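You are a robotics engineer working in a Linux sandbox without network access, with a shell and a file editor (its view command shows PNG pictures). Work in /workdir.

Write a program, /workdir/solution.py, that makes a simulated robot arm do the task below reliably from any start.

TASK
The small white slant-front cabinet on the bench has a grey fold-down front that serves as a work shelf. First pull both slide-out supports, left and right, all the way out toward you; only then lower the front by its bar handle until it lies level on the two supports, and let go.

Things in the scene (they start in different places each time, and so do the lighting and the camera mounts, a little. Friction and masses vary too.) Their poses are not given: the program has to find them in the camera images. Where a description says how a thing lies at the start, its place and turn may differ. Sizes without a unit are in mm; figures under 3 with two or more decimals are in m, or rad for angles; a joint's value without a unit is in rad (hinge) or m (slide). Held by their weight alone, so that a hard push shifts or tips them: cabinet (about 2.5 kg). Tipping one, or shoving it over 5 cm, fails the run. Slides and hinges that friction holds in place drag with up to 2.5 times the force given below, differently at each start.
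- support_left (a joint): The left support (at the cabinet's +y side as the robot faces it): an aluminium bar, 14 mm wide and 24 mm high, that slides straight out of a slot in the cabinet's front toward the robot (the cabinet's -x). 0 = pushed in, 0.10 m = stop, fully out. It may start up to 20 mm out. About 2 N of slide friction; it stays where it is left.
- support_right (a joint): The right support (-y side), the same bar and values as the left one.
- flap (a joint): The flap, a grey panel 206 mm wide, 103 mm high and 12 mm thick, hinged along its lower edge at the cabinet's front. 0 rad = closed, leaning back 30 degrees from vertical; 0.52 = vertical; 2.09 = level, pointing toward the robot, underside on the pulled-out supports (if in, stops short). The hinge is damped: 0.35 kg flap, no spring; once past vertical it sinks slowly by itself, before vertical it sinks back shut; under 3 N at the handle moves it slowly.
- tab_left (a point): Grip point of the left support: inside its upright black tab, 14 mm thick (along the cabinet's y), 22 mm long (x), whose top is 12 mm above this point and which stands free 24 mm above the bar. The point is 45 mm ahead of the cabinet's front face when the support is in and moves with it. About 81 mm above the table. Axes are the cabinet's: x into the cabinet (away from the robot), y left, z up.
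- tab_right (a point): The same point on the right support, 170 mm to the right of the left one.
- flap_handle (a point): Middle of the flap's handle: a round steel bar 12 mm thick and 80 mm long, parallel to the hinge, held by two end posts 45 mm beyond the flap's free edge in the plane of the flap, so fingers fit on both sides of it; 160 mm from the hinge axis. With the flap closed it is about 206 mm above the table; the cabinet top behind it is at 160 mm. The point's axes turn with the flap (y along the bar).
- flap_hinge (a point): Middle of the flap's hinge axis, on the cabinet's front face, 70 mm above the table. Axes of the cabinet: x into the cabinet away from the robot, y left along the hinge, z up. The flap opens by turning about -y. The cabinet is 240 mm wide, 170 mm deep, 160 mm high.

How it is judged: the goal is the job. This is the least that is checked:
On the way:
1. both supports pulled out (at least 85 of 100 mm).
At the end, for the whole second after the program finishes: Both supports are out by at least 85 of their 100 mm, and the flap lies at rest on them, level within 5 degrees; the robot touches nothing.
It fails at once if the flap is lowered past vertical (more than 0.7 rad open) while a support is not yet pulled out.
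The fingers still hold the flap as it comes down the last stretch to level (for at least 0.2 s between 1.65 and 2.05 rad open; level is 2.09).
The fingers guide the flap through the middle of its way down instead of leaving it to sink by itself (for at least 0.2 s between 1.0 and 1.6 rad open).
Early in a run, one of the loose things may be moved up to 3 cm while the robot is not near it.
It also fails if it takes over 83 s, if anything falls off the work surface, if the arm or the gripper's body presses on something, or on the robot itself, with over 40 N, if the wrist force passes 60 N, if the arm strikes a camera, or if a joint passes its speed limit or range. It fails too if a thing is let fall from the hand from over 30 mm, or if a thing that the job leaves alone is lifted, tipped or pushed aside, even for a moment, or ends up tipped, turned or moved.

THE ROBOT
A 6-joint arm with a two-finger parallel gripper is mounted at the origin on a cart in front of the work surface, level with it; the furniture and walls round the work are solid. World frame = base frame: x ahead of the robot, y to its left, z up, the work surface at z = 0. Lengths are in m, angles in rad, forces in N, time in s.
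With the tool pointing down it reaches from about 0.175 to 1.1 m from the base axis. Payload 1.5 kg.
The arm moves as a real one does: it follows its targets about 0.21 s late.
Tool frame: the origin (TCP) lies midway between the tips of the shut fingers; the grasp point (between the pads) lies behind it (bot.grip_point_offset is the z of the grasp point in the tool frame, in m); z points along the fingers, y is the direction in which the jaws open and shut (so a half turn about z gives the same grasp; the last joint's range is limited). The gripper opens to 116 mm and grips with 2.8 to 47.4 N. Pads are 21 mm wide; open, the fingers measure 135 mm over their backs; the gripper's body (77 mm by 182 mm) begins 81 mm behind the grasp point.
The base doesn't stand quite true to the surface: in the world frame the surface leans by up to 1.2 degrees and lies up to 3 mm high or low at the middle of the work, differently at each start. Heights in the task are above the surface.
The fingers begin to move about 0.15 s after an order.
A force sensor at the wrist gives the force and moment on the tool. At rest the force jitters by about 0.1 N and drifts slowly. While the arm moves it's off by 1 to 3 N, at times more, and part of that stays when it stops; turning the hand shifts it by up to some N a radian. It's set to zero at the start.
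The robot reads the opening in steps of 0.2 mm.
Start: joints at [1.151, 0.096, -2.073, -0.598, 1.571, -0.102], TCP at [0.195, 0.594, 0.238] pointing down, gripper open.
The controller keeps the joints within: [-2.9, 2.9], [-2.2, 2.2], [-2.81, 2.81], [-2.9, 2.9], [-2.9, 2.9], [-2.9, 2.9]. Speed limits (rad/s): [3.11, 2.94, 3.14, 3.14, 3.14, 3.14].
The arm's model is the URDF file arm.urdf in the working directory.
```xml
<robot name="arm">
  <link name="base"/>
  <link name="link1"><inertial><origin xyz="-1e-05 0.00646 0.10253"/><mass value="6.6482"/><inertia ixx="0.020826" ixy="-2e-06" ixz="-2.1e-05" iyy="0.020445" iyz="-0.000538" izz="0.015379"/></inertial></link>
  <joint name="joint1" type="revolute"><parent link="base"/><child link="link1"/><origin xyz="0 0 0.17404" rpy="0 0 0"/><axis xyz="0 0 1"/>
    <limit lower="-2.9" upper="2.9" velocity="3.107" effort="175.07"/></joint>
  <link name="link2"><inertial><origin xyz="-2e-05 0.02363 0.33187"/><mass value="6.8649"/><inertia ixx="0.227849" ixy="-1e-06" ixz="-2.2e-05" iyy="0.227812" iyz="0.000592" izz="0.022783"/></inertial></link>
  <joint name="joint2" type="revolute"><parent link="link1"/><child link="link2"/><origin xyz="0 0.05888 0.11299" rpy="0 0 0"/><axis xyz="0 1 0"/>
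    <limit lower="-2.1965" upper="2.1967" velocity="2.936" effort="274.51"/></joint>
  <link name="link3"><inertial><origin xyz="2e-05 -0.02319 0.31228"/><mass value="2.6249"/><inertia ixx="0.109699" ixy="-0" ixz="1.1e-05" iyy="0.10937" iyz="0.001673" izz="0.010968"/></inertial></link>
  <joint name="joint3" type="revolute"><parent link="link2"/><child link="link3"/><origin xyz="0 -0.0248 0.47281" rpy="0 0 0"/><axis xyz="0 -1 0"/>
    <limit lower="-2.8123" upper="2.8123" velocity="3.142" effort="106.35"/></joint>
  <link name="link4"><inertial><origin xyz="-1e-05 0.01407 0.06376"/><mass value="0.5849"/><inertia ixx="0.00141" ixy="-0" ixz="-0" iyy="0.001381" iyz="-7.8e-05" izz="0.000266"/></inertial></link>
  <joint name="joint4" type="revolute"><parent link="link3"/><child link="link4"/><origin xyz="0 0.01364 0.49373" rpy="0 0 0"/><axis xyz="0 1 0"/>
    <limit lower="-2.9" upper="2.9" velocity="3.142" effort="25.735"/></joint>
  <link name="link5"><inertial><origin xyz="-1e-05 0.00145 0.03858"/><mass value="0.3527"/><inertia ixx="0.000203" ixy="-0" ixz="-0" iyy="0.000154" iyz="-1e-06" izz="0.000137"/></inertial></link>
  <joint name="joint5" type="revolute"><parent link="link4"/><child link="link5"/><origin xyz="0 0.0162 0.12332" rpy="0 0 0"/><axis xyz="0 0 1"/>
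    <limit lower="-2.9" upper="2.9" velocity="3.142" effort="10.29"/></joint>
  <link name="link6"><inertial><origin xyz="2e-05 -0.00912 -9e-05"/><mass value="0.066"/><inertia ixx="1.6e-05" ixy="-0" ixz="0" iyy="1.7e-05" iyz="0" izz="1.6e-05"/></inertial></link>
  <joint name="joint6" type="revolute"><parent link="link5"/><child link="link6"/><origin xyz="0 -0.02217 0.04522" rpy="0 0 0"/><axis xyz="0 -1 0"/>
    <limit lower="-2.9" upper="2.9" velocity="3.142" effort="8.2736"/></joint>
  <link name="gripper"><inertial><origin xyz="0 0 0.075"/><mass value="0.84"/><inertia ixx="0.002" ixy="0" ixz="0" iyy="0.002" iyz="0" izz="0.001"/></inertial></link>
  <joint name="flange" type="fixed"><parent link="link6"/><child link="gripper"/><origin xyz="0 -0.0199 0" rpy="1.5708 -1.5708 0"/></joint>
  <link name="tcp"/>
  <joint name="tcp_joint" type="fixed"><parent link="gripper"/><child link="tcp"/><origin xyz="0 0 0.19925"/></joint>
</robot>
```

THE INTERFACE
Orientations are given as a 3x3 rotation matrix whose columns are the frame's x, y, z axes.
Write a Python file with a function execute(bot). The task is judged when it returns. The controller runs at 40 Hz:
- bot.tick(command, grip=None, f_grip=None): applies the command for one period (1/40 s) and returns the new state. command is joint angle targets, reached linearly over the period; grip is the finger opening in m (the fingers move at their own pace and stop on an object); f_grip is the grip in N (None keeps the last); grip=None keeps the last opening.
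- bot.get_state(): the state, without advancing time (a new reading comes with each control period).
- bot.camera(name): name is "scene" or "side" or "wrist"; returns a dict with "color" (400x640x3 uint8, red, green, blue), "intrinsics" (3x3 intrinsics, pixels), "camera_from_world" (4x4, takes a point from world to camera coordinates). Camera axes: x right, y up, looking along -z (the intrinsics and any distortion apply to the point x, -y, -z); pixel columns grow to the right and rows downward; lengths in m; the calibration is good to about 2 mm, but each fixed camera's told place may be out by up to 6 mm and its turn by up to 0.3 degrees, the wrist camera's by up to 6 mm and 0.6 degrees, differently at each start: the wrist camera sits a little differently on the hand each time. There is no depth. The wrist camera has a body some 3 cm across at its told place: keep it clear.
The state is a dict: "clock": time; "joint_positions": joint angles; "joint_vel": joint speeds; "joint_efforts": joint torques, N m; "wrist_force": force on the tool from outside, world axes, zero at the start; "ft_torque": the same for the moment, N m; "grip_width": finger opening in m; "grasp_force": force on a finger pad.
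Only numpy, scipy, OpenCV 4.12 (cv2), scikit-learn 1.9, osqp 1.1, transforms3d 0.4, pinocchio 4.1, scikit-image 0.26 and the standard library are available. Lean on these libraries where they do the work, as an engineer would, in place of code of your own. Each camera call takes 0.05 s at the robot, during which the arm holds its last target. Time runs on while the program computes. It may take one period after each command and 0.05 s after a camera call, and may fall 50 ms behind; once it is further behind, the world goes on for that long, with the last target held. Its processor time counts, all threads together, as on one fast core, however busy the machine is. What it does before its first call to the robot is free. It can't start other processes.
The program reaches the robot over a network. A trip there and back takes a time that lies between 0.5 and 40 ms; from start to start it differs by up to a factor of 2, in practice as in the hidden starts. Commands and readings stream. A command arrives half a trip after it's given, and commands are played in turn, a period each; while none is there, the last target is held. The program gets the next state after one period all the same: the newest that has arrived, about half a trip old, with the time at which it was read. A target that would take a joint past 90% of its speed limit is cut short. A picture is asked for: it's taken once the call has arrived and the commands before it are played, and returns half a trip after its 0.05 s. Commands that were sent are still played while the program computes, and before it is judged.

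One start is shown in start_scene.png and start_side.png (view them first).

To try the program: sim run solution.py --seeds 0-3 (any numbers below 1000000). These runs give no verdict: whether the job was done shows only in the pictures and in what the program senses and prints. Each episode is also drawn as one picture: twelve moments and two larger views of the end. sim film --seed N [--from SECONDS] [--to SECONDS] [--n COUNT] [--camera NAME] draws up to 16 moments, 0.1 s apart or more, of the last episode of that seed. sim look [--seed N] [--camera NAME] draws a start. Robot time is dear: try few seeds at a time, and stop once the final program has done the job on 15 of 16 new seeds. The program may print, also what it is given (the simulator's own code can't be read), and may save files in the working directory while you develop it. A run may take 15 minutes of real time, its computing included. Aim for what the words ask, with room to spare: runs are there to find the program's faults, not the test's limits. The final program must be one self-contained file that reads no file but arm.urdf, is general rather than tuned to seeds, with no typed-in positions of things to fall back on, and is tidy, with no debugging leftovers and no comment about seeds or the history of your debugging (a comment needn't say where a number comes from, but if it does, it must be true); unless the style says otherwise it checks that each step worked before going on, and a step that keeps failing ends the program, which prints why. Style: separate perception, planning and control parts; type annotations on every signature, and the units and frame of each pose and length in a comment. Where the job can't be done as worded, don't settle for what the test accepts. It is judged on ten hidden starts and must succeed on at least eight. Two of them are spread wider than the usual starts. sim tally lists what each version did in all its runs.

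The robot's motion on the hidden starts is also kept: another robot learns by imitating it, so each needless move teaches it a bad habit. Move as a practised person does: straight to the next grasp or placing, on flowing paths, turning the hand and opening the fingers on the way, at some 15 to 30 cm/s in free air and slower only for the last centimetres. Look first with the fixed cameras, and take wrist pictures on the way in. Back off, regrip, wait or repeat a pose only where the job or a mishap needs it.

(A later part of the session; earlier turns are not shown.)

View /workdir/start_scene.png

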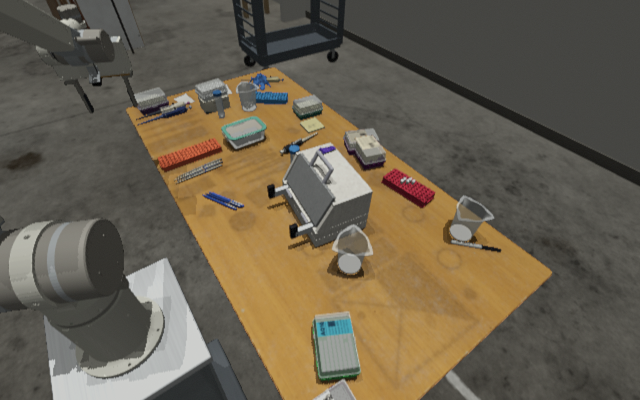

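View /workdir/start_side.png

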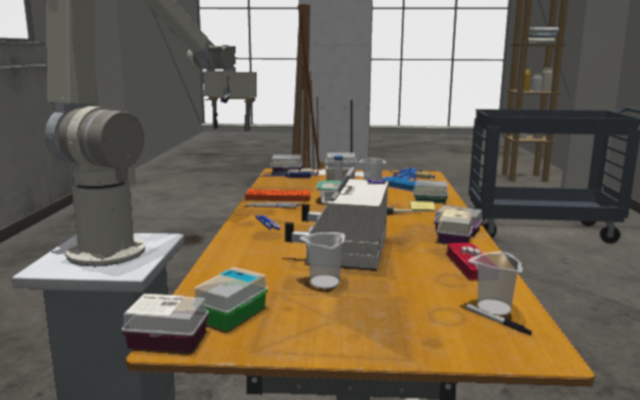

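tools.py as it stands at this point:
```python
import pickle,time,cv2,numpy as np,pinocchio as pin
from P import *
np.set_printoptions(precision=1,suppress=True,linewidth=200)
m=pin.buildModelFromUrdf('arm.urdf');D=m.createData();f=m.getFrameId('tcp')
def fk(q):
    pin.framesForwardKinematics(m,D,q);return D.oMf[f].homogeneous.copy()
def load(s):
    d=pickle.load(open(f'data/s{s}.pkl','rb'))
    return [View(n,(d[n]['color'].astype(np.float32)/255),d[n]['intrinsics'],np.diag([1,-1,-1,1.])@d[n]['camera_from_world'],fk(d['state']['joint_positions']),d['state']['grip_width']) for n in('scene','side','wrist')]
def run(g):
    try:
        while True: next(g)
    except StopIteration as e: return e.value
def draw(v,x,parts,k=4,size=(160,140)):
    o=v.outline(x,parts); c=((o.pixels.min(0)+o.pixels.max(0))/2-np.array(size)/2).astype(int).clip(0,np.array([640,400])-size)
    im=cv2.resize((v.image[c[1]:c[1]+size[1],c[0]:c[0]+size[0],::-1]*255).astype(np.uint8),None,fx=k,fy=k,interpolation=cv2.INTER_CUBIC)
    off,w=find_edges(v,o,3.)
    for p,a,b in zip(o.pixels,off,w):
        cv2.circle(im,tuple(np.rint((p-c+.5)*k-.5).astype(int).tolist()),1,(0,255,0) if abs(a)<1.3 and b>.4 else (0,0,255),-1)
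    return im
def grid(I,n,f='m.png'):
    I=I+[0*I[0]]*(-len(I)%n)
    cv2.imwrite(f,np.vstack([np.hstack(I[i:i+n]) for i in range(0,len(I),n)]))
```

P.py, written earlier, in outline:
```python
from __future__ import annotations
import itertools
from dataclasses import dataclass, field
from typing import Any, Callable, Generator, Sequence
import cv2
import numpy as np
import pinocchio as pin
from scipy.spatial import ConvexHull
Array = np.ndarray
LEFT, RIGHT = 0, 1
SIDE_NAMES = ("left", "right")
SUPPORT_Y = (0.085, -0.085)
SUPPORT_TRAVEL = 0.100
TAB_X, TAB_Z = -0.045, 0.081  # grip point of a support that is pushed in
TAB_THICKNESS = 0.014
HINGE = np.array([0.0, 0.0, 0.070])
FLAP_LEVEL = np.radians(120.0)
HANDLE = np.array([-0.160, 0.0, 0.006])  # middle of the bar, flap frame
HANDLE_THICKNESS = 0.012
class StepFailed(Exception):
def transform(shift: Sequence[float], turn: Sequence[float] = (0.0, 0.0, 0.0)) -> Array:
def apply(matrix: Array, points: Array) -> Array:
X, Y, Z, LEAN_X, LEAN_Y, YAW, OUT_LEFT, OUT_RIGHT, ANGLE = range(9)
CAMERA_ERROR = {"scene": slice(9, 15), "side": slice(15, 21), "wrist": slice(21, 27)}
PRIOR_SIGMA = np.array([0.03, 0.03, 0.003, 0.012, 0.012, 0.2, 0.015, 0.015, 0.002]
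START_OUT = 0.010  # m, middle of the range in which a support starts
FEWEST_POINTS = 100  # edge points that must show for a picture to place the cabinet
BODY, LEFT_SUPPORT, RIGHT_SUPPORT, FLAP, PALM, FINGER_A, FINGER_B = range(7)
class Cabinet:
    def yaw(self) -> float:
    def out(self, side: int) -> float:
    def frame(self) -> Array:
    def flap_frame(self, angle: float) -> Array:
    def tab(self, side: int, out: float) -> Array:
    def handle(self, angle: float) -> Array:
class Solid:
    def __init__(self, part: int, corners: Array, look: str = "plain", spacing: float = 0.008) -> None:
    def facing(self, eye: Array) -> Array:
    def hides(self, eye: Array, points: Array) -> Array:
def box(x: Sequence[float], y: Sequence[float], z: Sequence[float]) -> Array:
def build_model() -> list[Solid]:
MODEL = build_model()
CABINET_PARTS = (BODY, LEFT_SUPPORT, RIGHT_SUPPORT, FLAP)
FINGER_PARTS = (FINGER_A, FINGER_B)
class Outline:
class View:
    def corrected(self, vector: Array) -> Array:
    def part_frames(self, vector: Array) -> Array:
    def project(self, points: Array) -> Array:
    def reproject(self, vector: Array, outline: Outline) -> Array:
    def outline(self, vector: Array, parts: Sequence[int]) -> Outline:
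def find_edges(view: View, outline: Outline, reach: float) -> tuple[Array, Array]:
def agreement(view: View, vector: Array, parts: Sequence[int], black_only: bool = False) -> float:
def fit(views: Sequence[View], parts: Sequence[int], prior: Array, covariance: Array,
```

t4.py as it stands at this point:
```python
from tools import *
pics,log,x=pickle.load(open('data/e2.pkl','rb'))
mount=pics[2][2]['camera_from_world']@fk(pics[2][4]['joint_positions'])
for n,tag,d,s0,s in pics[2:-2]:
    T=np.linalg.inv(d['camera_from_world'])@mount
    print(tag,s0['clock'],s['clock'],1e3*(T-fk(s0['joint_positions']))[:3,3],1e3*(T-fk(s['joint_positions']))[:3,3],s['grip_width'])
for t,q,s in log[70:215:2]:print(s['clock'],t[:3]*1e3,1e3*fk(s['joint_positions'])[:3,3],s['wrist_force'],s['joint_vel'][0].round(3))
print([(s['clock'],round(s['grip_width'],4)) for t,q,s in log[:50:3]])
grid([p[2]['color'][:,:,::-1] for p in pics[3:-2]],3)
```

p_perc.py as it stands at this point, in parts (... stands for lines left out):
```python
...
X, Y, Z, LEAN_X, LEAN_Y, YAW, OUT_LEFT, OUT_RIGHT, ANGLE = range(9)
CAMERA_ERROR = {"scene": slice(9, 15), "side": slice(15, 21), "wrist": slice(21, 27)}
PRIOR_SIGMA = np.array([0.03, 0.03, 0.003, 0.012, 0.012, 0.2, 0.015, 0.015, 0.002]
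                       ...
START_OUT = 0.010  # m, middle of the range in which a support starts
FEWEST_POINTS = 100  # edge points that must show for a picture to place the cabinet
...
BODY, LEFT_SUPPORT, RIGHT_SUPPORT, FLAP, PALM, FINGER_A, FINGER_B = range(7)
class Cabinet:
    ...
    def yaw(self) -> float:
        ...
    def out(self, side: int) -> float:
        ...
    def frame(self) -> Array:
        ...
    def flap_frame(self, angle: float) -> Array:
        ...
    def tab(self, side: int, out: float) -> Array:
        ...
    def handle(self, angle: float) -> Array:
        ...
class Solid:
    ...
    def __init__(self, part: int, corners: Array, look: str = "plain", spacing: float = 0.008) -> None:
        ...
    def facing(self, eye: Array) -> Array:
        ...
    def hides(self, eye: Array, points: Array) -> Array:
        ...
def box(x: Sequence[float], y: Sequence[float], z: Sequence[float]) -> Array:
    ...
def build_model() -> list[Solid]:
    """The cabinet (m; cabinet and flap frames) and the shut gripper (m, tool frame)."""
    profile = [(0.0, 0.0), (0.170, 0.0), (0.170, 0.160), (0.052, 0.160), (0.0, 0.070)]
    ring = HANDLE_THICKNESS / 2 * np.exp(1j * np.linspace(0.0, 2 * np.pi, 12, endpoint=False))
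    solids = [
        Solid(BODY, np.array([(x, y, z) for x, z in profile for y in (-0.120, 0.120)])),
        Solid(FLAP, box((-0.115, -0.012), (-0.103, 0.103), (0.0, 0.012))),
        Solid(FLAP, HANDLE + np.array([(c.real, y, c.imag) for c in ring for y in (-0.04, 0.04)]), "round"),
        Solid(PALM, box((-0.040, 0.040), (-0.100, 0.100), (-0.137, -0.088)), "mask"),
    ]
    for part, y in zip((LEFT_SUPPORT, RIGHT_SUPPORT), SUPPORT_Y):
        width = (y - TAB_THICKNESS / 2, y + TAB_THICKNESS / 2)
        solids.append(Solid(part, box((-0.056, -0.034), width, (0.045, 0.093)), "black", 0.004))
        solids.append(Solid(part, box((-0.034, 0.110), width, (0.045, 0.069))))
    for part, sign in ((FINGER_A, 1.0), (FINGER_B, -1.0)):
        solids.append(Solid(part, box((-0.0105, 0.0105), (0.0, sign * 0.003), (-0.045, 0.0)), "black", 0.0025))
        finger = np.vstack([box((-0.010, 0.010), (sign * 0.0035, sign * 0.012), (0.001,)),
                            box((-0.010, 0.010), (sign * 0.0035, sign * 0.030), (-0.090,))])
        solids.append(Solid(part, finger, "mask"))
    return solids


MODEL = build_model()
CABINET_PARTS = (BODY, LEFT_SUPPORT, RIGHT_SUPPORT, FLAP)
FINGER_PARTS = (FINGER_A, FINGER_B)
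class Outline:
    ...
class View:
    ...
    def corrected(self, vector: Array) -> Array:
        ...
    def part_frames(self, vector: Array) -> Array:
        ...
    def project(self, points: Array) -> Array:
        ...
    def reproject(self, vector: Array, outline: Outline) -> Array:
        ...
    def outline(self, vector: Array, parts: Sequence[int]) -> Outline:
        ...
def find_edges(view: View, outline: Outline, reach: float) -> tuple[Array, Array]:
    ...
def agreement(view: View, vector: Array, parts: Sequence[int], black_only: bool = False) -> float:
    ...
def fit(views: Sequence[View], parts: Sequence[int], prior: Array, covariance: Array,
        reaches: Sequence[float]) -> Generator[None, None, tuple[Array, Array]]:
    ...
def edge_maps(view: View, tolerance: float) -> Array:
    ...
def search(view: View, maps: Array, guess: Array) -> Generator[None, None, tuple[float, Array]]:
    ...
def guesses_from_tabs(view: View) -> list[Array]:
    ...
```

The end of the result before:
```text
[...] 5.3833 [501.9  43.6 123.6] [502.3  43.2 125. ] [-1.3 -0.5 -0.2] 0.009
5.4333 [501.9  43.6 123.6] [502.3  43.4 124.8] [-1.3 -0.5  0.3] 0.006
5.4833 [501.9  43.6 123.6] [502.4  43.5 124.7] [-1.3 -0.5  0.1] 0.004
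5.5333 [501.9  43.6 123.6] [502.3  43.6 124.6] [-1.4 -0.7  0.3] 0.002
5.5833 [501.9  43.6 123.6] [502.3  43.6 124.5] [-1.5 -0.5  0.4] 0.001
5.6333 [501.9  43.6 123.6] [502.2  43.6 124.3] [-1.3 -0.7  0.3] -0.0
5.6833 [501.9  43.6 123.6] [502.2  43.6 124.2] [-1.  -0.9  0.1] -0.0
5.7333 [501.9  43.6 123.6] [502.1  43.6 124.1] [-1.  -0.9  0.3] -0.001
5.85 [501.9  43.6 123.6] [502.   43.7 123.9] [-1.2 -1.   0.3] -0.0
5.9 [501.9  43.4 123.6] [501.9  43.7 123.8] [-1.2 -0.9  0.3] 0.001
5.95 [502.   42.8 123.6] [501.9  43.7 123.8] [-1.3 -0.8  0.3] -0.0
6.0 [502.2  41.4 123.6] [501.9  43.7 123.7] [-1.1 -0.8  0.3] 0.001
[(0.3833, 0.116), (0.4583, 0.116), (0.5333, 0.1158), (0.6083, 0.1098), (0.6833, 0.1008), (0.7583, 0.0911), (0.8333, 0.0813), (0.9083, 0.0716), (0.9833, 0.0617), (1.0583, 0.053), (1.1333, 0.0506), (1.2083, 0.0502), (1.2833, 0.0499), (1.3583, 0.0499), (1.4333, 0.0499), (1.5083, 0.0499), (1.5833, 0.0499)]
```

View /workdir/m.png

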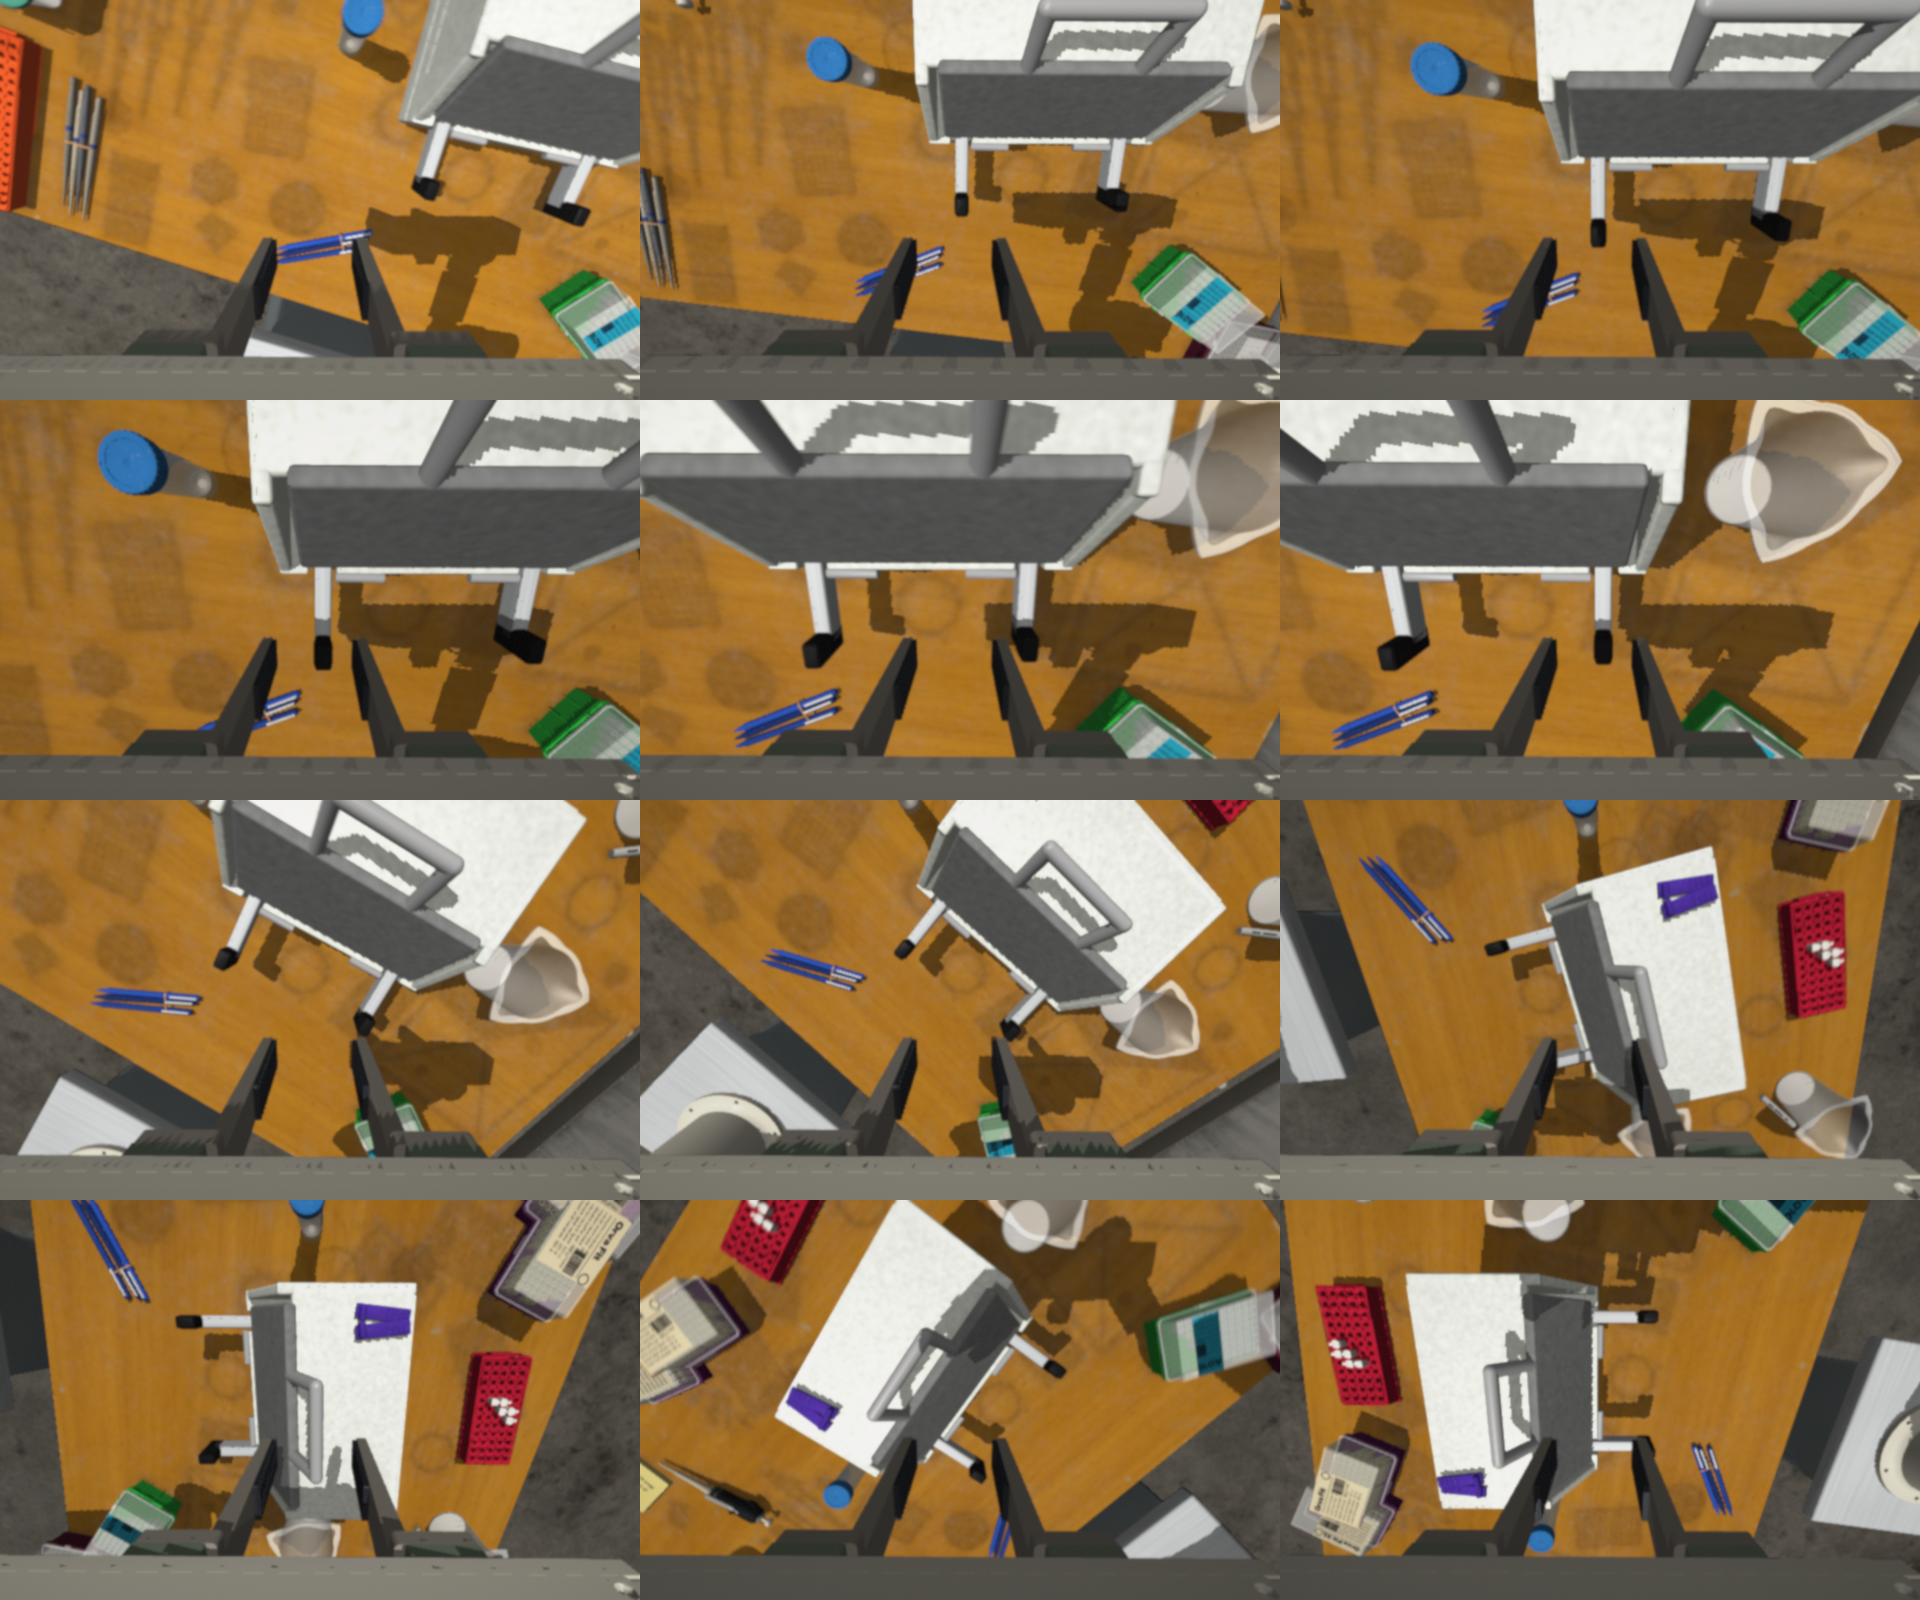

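```bash
cd /workdir; cat > t5.py <<'E'
from tools import *
import P
from scipy.spatial import cKDTree
S=dict(x0=0,z0=0,xb=170,zt=160,xt=52,zs=70,hw=120,f0=115,f1=12,fw=103,fa=0,fb=12,hx=160,hz=6,hr=6,ta=11,tw=7,tz0=45,tz1=93,bz0=45,bz1=69,pw=10.5,p0=0,p1=3,pl=45,pt=0)
def model(s):
    g=type('g',(),{k:v*1e-3 for k,v in s.items()})
    profile=[(g.x0,g.z0),(g.xb,g.z0),(g.xb,g.zt),(g.xt,g.zt),(g.x0,g.zs)]
    ring=g.hr*np.exp(1j*np.linspace(0,2*np.pi,12,endpoint=False))
    so=[Solid(BODY,np.array([(x,y,z) for x,z in profile for y in(-g.hw,g.hw)]),spacing=.00813),Solid(FLAP,box((-g.f0,-g.f1),(-g.fw,g.fw),(g.fa,g.fb)),spacing=.00813),
     Solid(FLAP,np.array([(c.real-g.hx,y,c.imag+g.hz) for c in ring for y in(-.04,.04)]),'round',.00813),Solid(PALM,box((-.04,.04),(-.1,.1),(-.137,-.088)),'mask')]
    for part,y in zip((1,2),SUPPORT_Y):
        w=(y-g.tw,y+g.tw)
        so+=[Solid(part,box((-.045-g.ta,-.045+g.ta),w,(g.tz0,g.tz1)),'black',.00413),Solid(part,box((-.035,.11),(y-.007,y+.007),(g.bz0,g.bz1)),spacing=.00813)]
    for part,sign in((5,1),(6,-1)):
        so+=[Solid(part,box((-g.pw,g.pw),(sign*g.p0,sign*g.p1),(-g.pl,g.pt)),'black',.00253),Solid(part,np.vstack([box((-0.009, 0.009), (sign * 0.0045, sign * 0.012), (0.001,)),box((-0.009, 0.009), (sign * 0.0045, sign * 0.02), (-0.090,))]),'mask')]
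    return so
def views(s):
    pics,log,x=pickle.load(open(f'data/e{s}.pkl','rb'))
    mount=pics[2][2]['camera_from_world']@fk(pics[2][4]['joint_positions'])
    return [View(n,d['color'].astype(np.float32)/255,d['intrinsics'],np.diag([1,-1,-1,1.])@d['camera_from_world'],np.linalg.inv(d['camera_from_world'])@mount if n=='wrist' else fk(st['joint_positions']),st['grip_width']) for n,tag,d,s0,st in pics],[p[1] for p in pics],x
if __name__=='__main__':
  E=[views(2),views(5)];Xs=[e[2] for e in E];Xs[0][21:24]=[0,.005,0];Xs[1][21:24]=[.001,-.002,0]
  ALL=CABINET_PARTS+FINGER_PARTS;keys=list(S);S0=dict(S);n=len(S)
  for reach in (7,6,5,4,4,3,3,3,2,2,2):
    P.MODEL=M=model(S);key=lambda M:np.vstack([np.c_[s.points,np.full(len(s.points),s.part)] for s in M])
    trees=[cKDTree(key(model({**S,k:S[k]+1e-3}))) for k in keys]
    H=np.zeros((54+n,)*2);b=np.zeros(54+n)
    for j,(V,tags,_) in enumerate(E):
        x=Xs[j]
        for v,t in zip(V,tags):
            if t=='move':continue
            o=v.outline(x,ALL if v.name=='wrist' else CABINET_PARTS);off,w=find_edges(v,o,reach);w=w/(1+(off/.3/reach)**2);J=np.zeros((len(w),54+n))
            for k in range(27):
                y=x.copy();y[k]+=1e-6;J[:,27*j+k]=((v.reproject(y,o)-o.pixels)*o.normals).sum(1)/1e-6
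            for k,tr in enumerate(trees):
                o2=Outline(o.parts,tr.data[tr.query(np.c_[o.points,o.parts])[1],:3],*[0]*4);J[:,54+k]=(((v.reproject(x,o2)-o.pixels)*o.normals).sum(1)/1e-6).clip(-5e3,5e3)
            H+=J.T@(w[:,None]*J);b+=J.T@(w*off)
        mu=x.copy();mu[[2,3,4,8]]=0;mu[9:]=0;i=np.arange(27)+27*j;H[i,i]+=PRIOR_SIGMA**-2.;b[i]+=(mu-x)/PRIOR_SIGMA**2
    sg=np.array([.0001 if k in('xb','zt') else .004 for k in keys]);i=np.arange(n)+54;H[i,i]+=sg**-2;b[i]+=np.array([S0[k]-S[k] for k in keys])*1e-3/sg**2
    d=np.linalg.solve(H,b);Xs=[Xs[0]+d[:27],Xs[1]+d[27:54]]
    for k,e in zip(keys,d[54:]):S[k]+=e*1e3
  print({k:round(float(v),1) for k,v in S.items()});P.MODEL=model(S)
  for (V,tags,_),x in zip(E,Xs):
    print(x*1e3)
    for v,t in zip(V[3:-2],tags[3:]):
        sg=np.full(27,1e-6);sg[[0,1,2,5]]=.03
        y=run(fit([v],CABINET_PARTS,x,np.diag(sg**2),(6,4,3,2,2)))[0];print(t,(y-x)[[0,1,2,5]]*1e3,round(agreement(v,y,CABINET_PARTS),2))
  grid([draw(E[0][0][i],Xs[0],ALL,2,(480,340)) for i in(3,6,12,13)],2)
E
OMP_NUM_THREADS=1 python t5.py
cat > t6.py <<'E'
from tools import *
from scipy.optimize import least_squares
from scipy.signal import lsim
np.set_printoptions(precision=4)
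for s in(2,5):
    pics,log,x=pickle.load(open(f'data/e{s}.pkl','rb'))
    t=np.array([l[2]['clock'] for l in log]);U=np.array([l[1] for l in log]);Q=np.array([l[2]['joint_positions'] for l in log])
    tt=np.arange(t[0],t[-1],.005)
    for j in range(6):
        if np.ptp(U[:,j])<.01: continue
        u=np.interp(tt,np.c_[t[1:]-.0249,t[1:]].ravel(),np.c_[U[:-1,j],U[1:,j]].ravel())-U[0,j]
        def r(p):
            y=lsim(([1],[p[2]**2,p[1],1]),u,tt-tt[0])[1];return np.interp(t-p[0],tt,y)+U[0,j]-Q[:,j]
        o=least_squares(r,[.05,.15,.07]);print(s,j,o.x,o.x[:2].sum().round(4),np.std(o.fun).round(5),np.abs(o.fun).max().round(4))
E
python t6.py
```

View /workdir/m.png

```text
{'x0': -0.4, 'z0': 4.5, 'xb': 170.0, 'zt': 160.0, 'xt': 53.2, 'zs': 69.8, 'hw': 119.5, 'f0': 113.3, 'f1': 12.4, 'fw': 107.4, 'fa': 0.3, 'fb': 11.8, 'hx': 160.7, 'hz': 6.1, 'hr': 6.1, 'ta': 9.4, 'tw': 6.6, 'tz0': 47.3, 'tz1': 93.0, 'bz0': 48.0, 'bz1': 69.5, 'pw': 10.1, 'p0': -0.1, 'p1': 2.8, 'pl': 45.0, 'pt': -1.4}
[560.7 -35.4  -2.6  16.5 -18.1 147.6  21.   14.1  -0.3  -1.8   2.7   1.3   2.9  -1.6   2.4  -1.5  -0.3  -1.7   1.5   1.3   2.   -0.5   5.    1.7  -5.9   5.8   1.6]
move [-0.  -4.4 -0.9 -8.2] 0.76
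still [ 0.3 -2.9 -0.1 -4.7] 0.9
move [-0.  -3.  -1.  -5.3] 0.89
still [-0.4 -3.   0.1 -4. ] 0.86
move [ 0.3 -2.9 -0.4 -4.7] 0.77
still [ 0.6 -2.6  0.2 -6.8] 0.82
move [ 0.6 -1.7  0.8 -2.9] 0.86
still [ 0.7 -1.8  0.  -5.7] 0.87
move [ 0.5 -1.2  0.1 -2.7] 0.92
still [-0.5 -0.9  0.6 -7.3] 0.94
move [  1.   -3.6   0.2 -10.1] 0.9
still [ 0.6 -4.1  0.1 -5.1] 0.93
[ 522.4  107.6   -0.5   16.3   -8.  -370.7    9.    10.7    3.1    2.5    0.8   -1.3    0.8   -2.     1.7   -1.4    0.4   -4.7    2.1   -3.     1.1    1.7   -2.3    0.6    2.2   -2.2    6.2]
move [-0.5  0.8  0.8  0.9] 0.87
still [ 0.   0.1 -0.  -0.1] 0.9
move [-0.1 -0.1  0.2 -0.2] 0.92
still [-0.1 -0.1  0.1 -0.3] 0.88
move [-0.  -0.   0.2  0.2] 0.87
still [-0.1 -0.1  0.1 -0. ] 0.91
move [ 0.1 -0.  -0.5 -0.2] 0.87
still [ 0.1  0.  -0.3  0.1] 0.85
move [ 0.1  0.1 -0.1  2.1] 0.93
still [ 0.1  0.1 -0.1  3.2] 0.92
move [ 0.1  0.1 -0.1 -0.5] 0.9
still [ 0.3  0.1 -0.3 -3.3] 0.92
2 0 [0.0967 0.1199 0.0545] 0.2166 0.00331 0.0076
2 1 [0.135  0.0897 0.0062] 0.2247 0.00346 0.01
2 2 [0.0767 0.1511 0.0869] 0.2278 0.00447 0.0114
2 3 [0.0412 0.1763 0.0893] 0.2176 0.00335 0.0092
2 5 [0.052  0.1648 0.078 ] 0.2167 0.00103 0.003
5 0 [0.0967 0.1215 0.0488] 0.2182 0.00344 0.0075
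5 1 [ 0.13    0.0964 -0.018 ] 0.2264 0.00322 0.0089
5 2 [0.1317 0.098  0.0019] 0.2297 0.00403 0.0091
5 3 [0.0967 0.1284 0.0228] 0.2251 0.00357 0.0089
5 5 [0.0518 0.1648 0.0779] 0.2166 0.00052 0.0024
```

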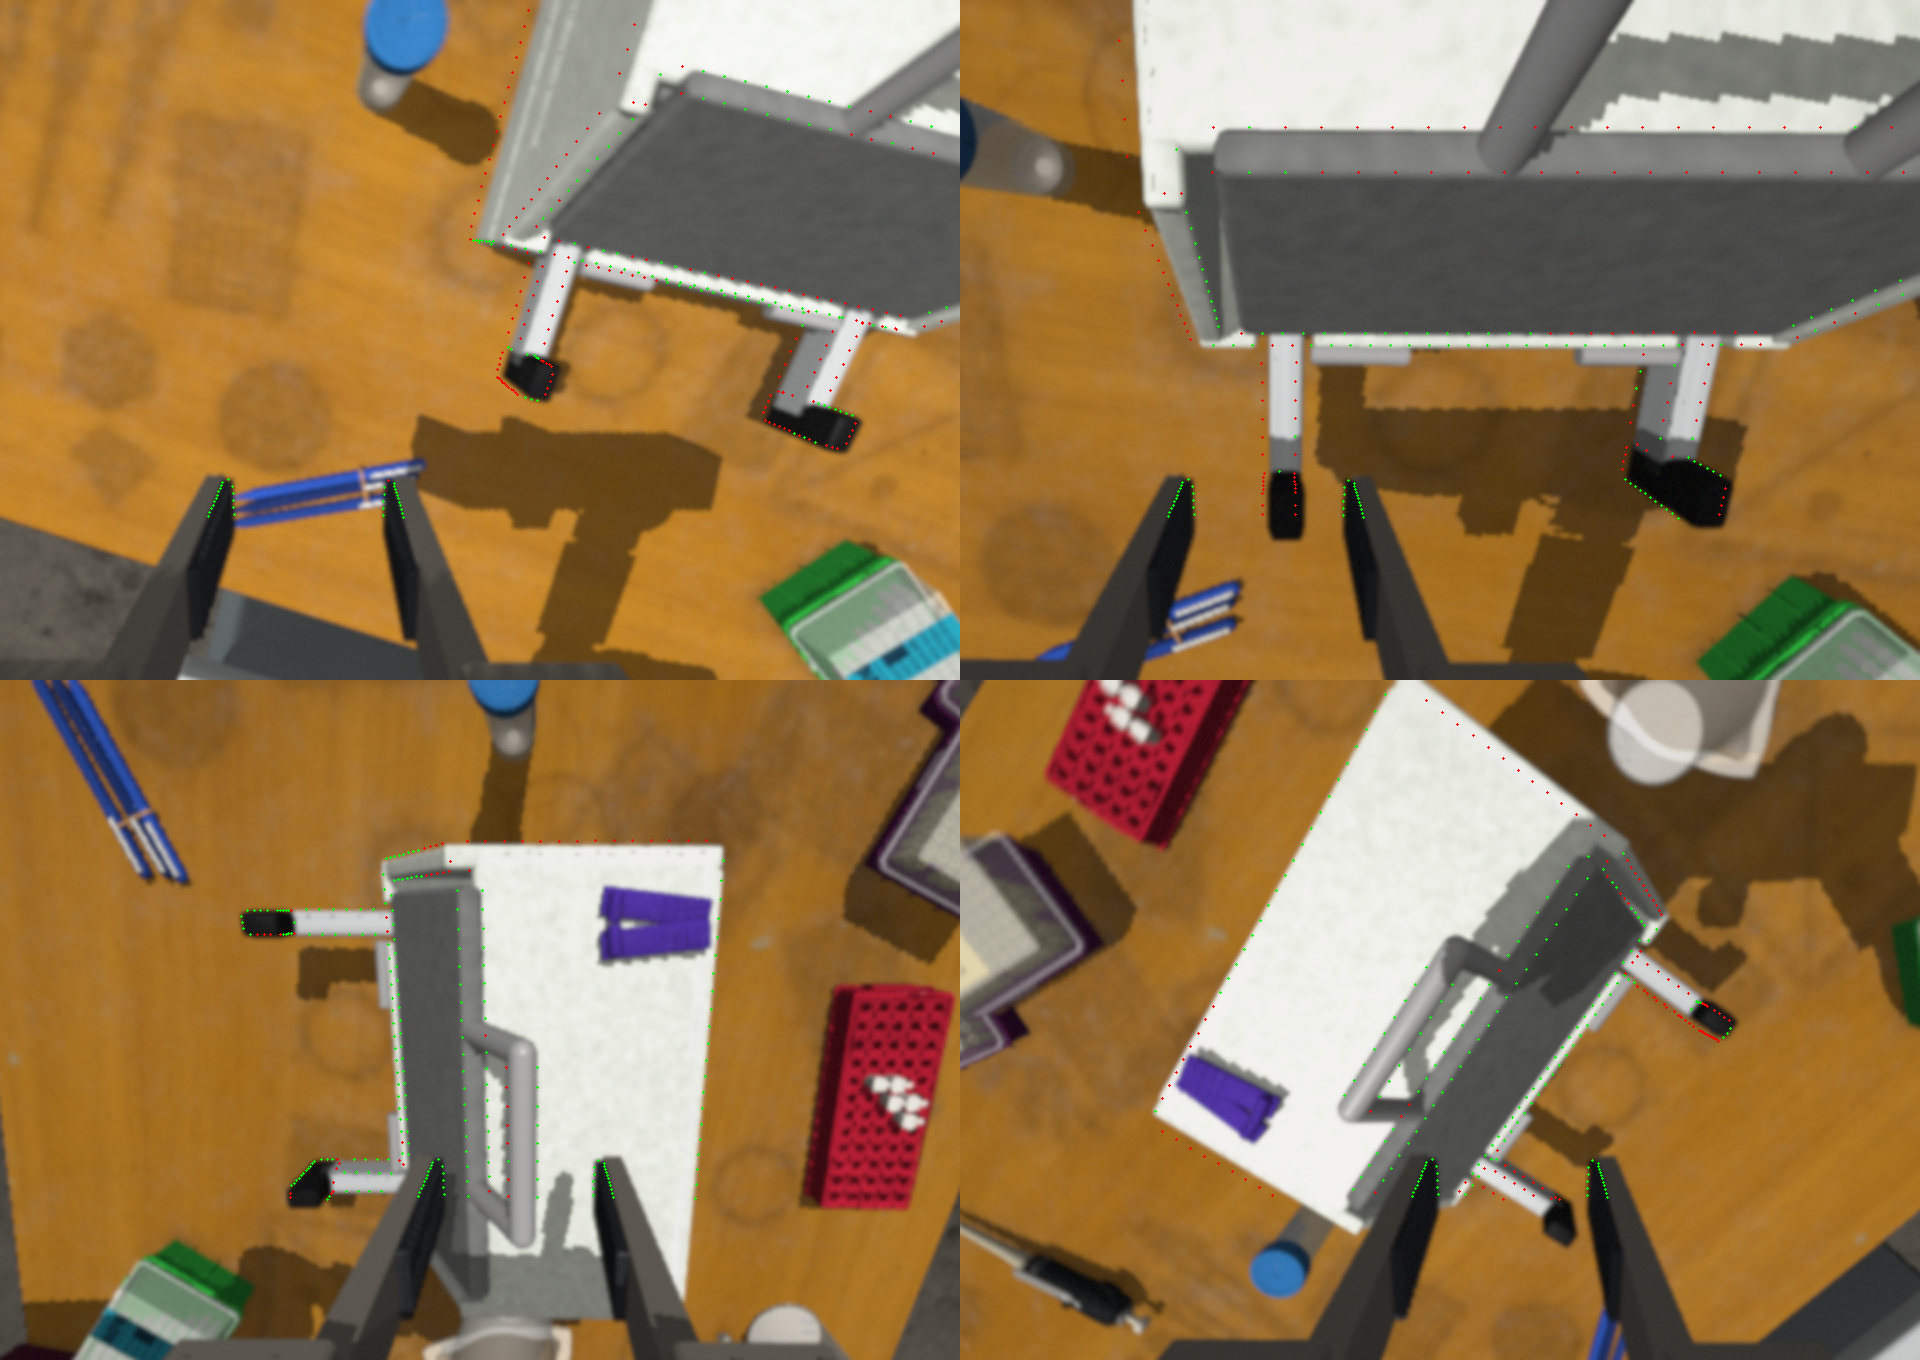

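```bash
cd /workdir; sed -i 's/(-0.137, -0.088)/(-0.170, -0.130)/' p_perc.py; cat p_head.py p_perc.py > P.py
sed -i "s/(-.137,-.088)/(-.17,-.13)/; s/if k in('xb','zt')/if k in('xb','zt') or reach>3/; s/Xs\[0\]\[21:24\]=\[0,.005,0\]/Xs[0][21:24]=[0,.005,0];Xs[0][1]=-.039/;s/\.0001 if/.00001 if/" t5.py; OMP_NUM_THREADS=1 python t5.py
cat > plot.py <<'E'
import cv2,numpy as np
def plot(t,panels,f='m2.png',W=1700,H=200):
    out=[]
    for name,Y in panels:
        Y=np.array(Y).reshape(len(t),-1);im=np.full((H,W,3),255,np.uint8);lo,hi=min(Y.min(),0),max(Y.max(),1e-9)
        X=(t-t[0])/np.ptp(t)*(W-1);yy=lambda y:H-5-(y-lo)/(hi-lo)*(H-10)
        for s in range(int(t[0])+1,int(t[-1])+1):
            u=int(np.interp(s,t,X));cv2.line(im,(u,0),(u,H),(220,)*3);cv2.putText(im,str(s),(u,H-5),0,.4,(0,0,0))
        cv2.line(im,(0,int(yy(0))),(W,int(yy(0))),(150,)*3);im[-1]=0
        for y,c in zip(Y.T,[(0,0,255),(0,160,0),(255,0,0),(0,0,0),(200,0,200),(0,200,200)]):cv2.polylines(im,[np.c_[X,yy(y)].astype(np.int32)],False,c,1,cv2.LINE_AA)
        cv2.putText(im,f'{name} [{lo:.1f},{hi:.1f}]',(5,15),0,.55,(0,0,0));out.append(im)
    cv2.imwrite(f,np.vstack(out))
E
cat > t6.py <<'E'
from tools import *
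from plot import plot
from scipy.signal import lsim
pics,log,x=pickle.load(open(f'data/e2.pkl','rb'))
t=np.array([l[2]['clock'] for l in log]);U=np.array([l[1] for l in log]);Q,V,T=[np.array([l[2][k] for l in log]) for k in('joint_positions','joint_vel','joint_efforts')]
G=np.array([pin.computeGeneralizedGravity(m,D,q).copy() for q in Q])
tt=np.arange(t[0],t[-1],.005);Pn=[]
for j in range(6):
    u=np.interp(tt,np.c_[t[1:]-.0249,t[1:]].ravel(),np.c_[U[:-1,j],U[1:,j]].ravel())-U[0,j]
    y=np.interp(t-.048,tt,lsim(([1],[.078**2,.165,1]),u,tt-tt[0])[1])+U[0,j]
    Pn.append((f'j{j+1} err mrad / ref vel / torque',np.c_[1e3*(y-Q[:,j]),5*np.tanh(np.gradient(y,t)*10),T[:,j]-G[:,j]]))
plot(t,Pn)
E
python t6.py
```

View /workdir/m2.png

```text
{'x0': -0.6, 'z0': 4.6, 'xb': 170.0, 'zt': 160.0, 'xt': 53.1, 'zs': 69.9, 'hw': 119.5, 'f0': 113.4, 'f1': 12.3, 'fw': 102.5, 'fa': 0.0, 'fb': 11.5, 'hx': 160.9, 'hz': 5.6, 'hr': 6.0, 'ta': 9.4, 'tw': 6.6, 'tz0': 47.5, 'tz1': 93.4, 'bz0': 48.4, 'bz1': 69.9, 'pw': 9.7, 'p0': 0.2, 'p1': 2.9, 'pl': 49.6, 'pt': 0.0}
[560.4 -38.3  -3.   16.  -13.8 148.2  20.5  14.7   0.6  -3.    1.9   2.5   4.   -2.1   1.2  -0.9  -0.3  -0.1   2.1   0.7  -1.2   0.4   6.4   1.    1.7   2.1   6.6]
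move [ 0.  -1.2 -0.5 -3.6] 0.73
still [ 0.1  0.  -0.3  0.8] 0.93
move [ 0.  -0.  -0.7  0. ] 0.94
still [-0.1 -0.1  0.  -0.1] 0.93
move [ 0.  -0.7  0.  -0.4] 0.84
still [-0.   0.1 -0.1 -0.2] 0.89
move [-0.1  0.4  0.4  3.5] 0.88
still [ 0.1 -0.1 -0.1  0.6] 0.92
move [ 0.7 -0.  -0.1  5.1] 0.92
still [0.  0.  0.  0.6] 0.93
move [-0.   0.1 -0.1 -5.9] 0.94
still [ 0.1 -0.   0.1 -1.7] 0.92
[ 522.5  107.5   -1.2   16.    -8.  -370.5    9.1   10.8    2.1    2.1    0.4   -1.5    1.    -1.8    1.    -1.7    0.4   -4.9    2.7   -2.7    0.8    1.7   -2.3    0.2    1.8   -2.2    6.1]
move [-0.4  0.5  0.2  2.6] 0.87
still [ 0.1  0.1 -0.1  0.3] 0.93
move [-0.  -0.  -0.  -0.2] 0.92
still [-0.1 -0.1  0.1 -0.3] 0.91
move [-0.  -0.  -0.1 -0.3] 0.9
still [-0.1 -0.1  0.  -0.3] 0.92
move [ 0.1 -0.1 -0.6 -0.5] 0.92
still [ 0.2 -0.  -0.4 -0.1] 0.92
move [ 0.1 -0.  -0.1  1.6] 0.92
still [0.  0.1 0.1 1.5] 0.94
move [ 0.1  0.2 -0.  -0.9] 0.93
still [ 0.1  0.1 -0.  -2.1] 0.92
```

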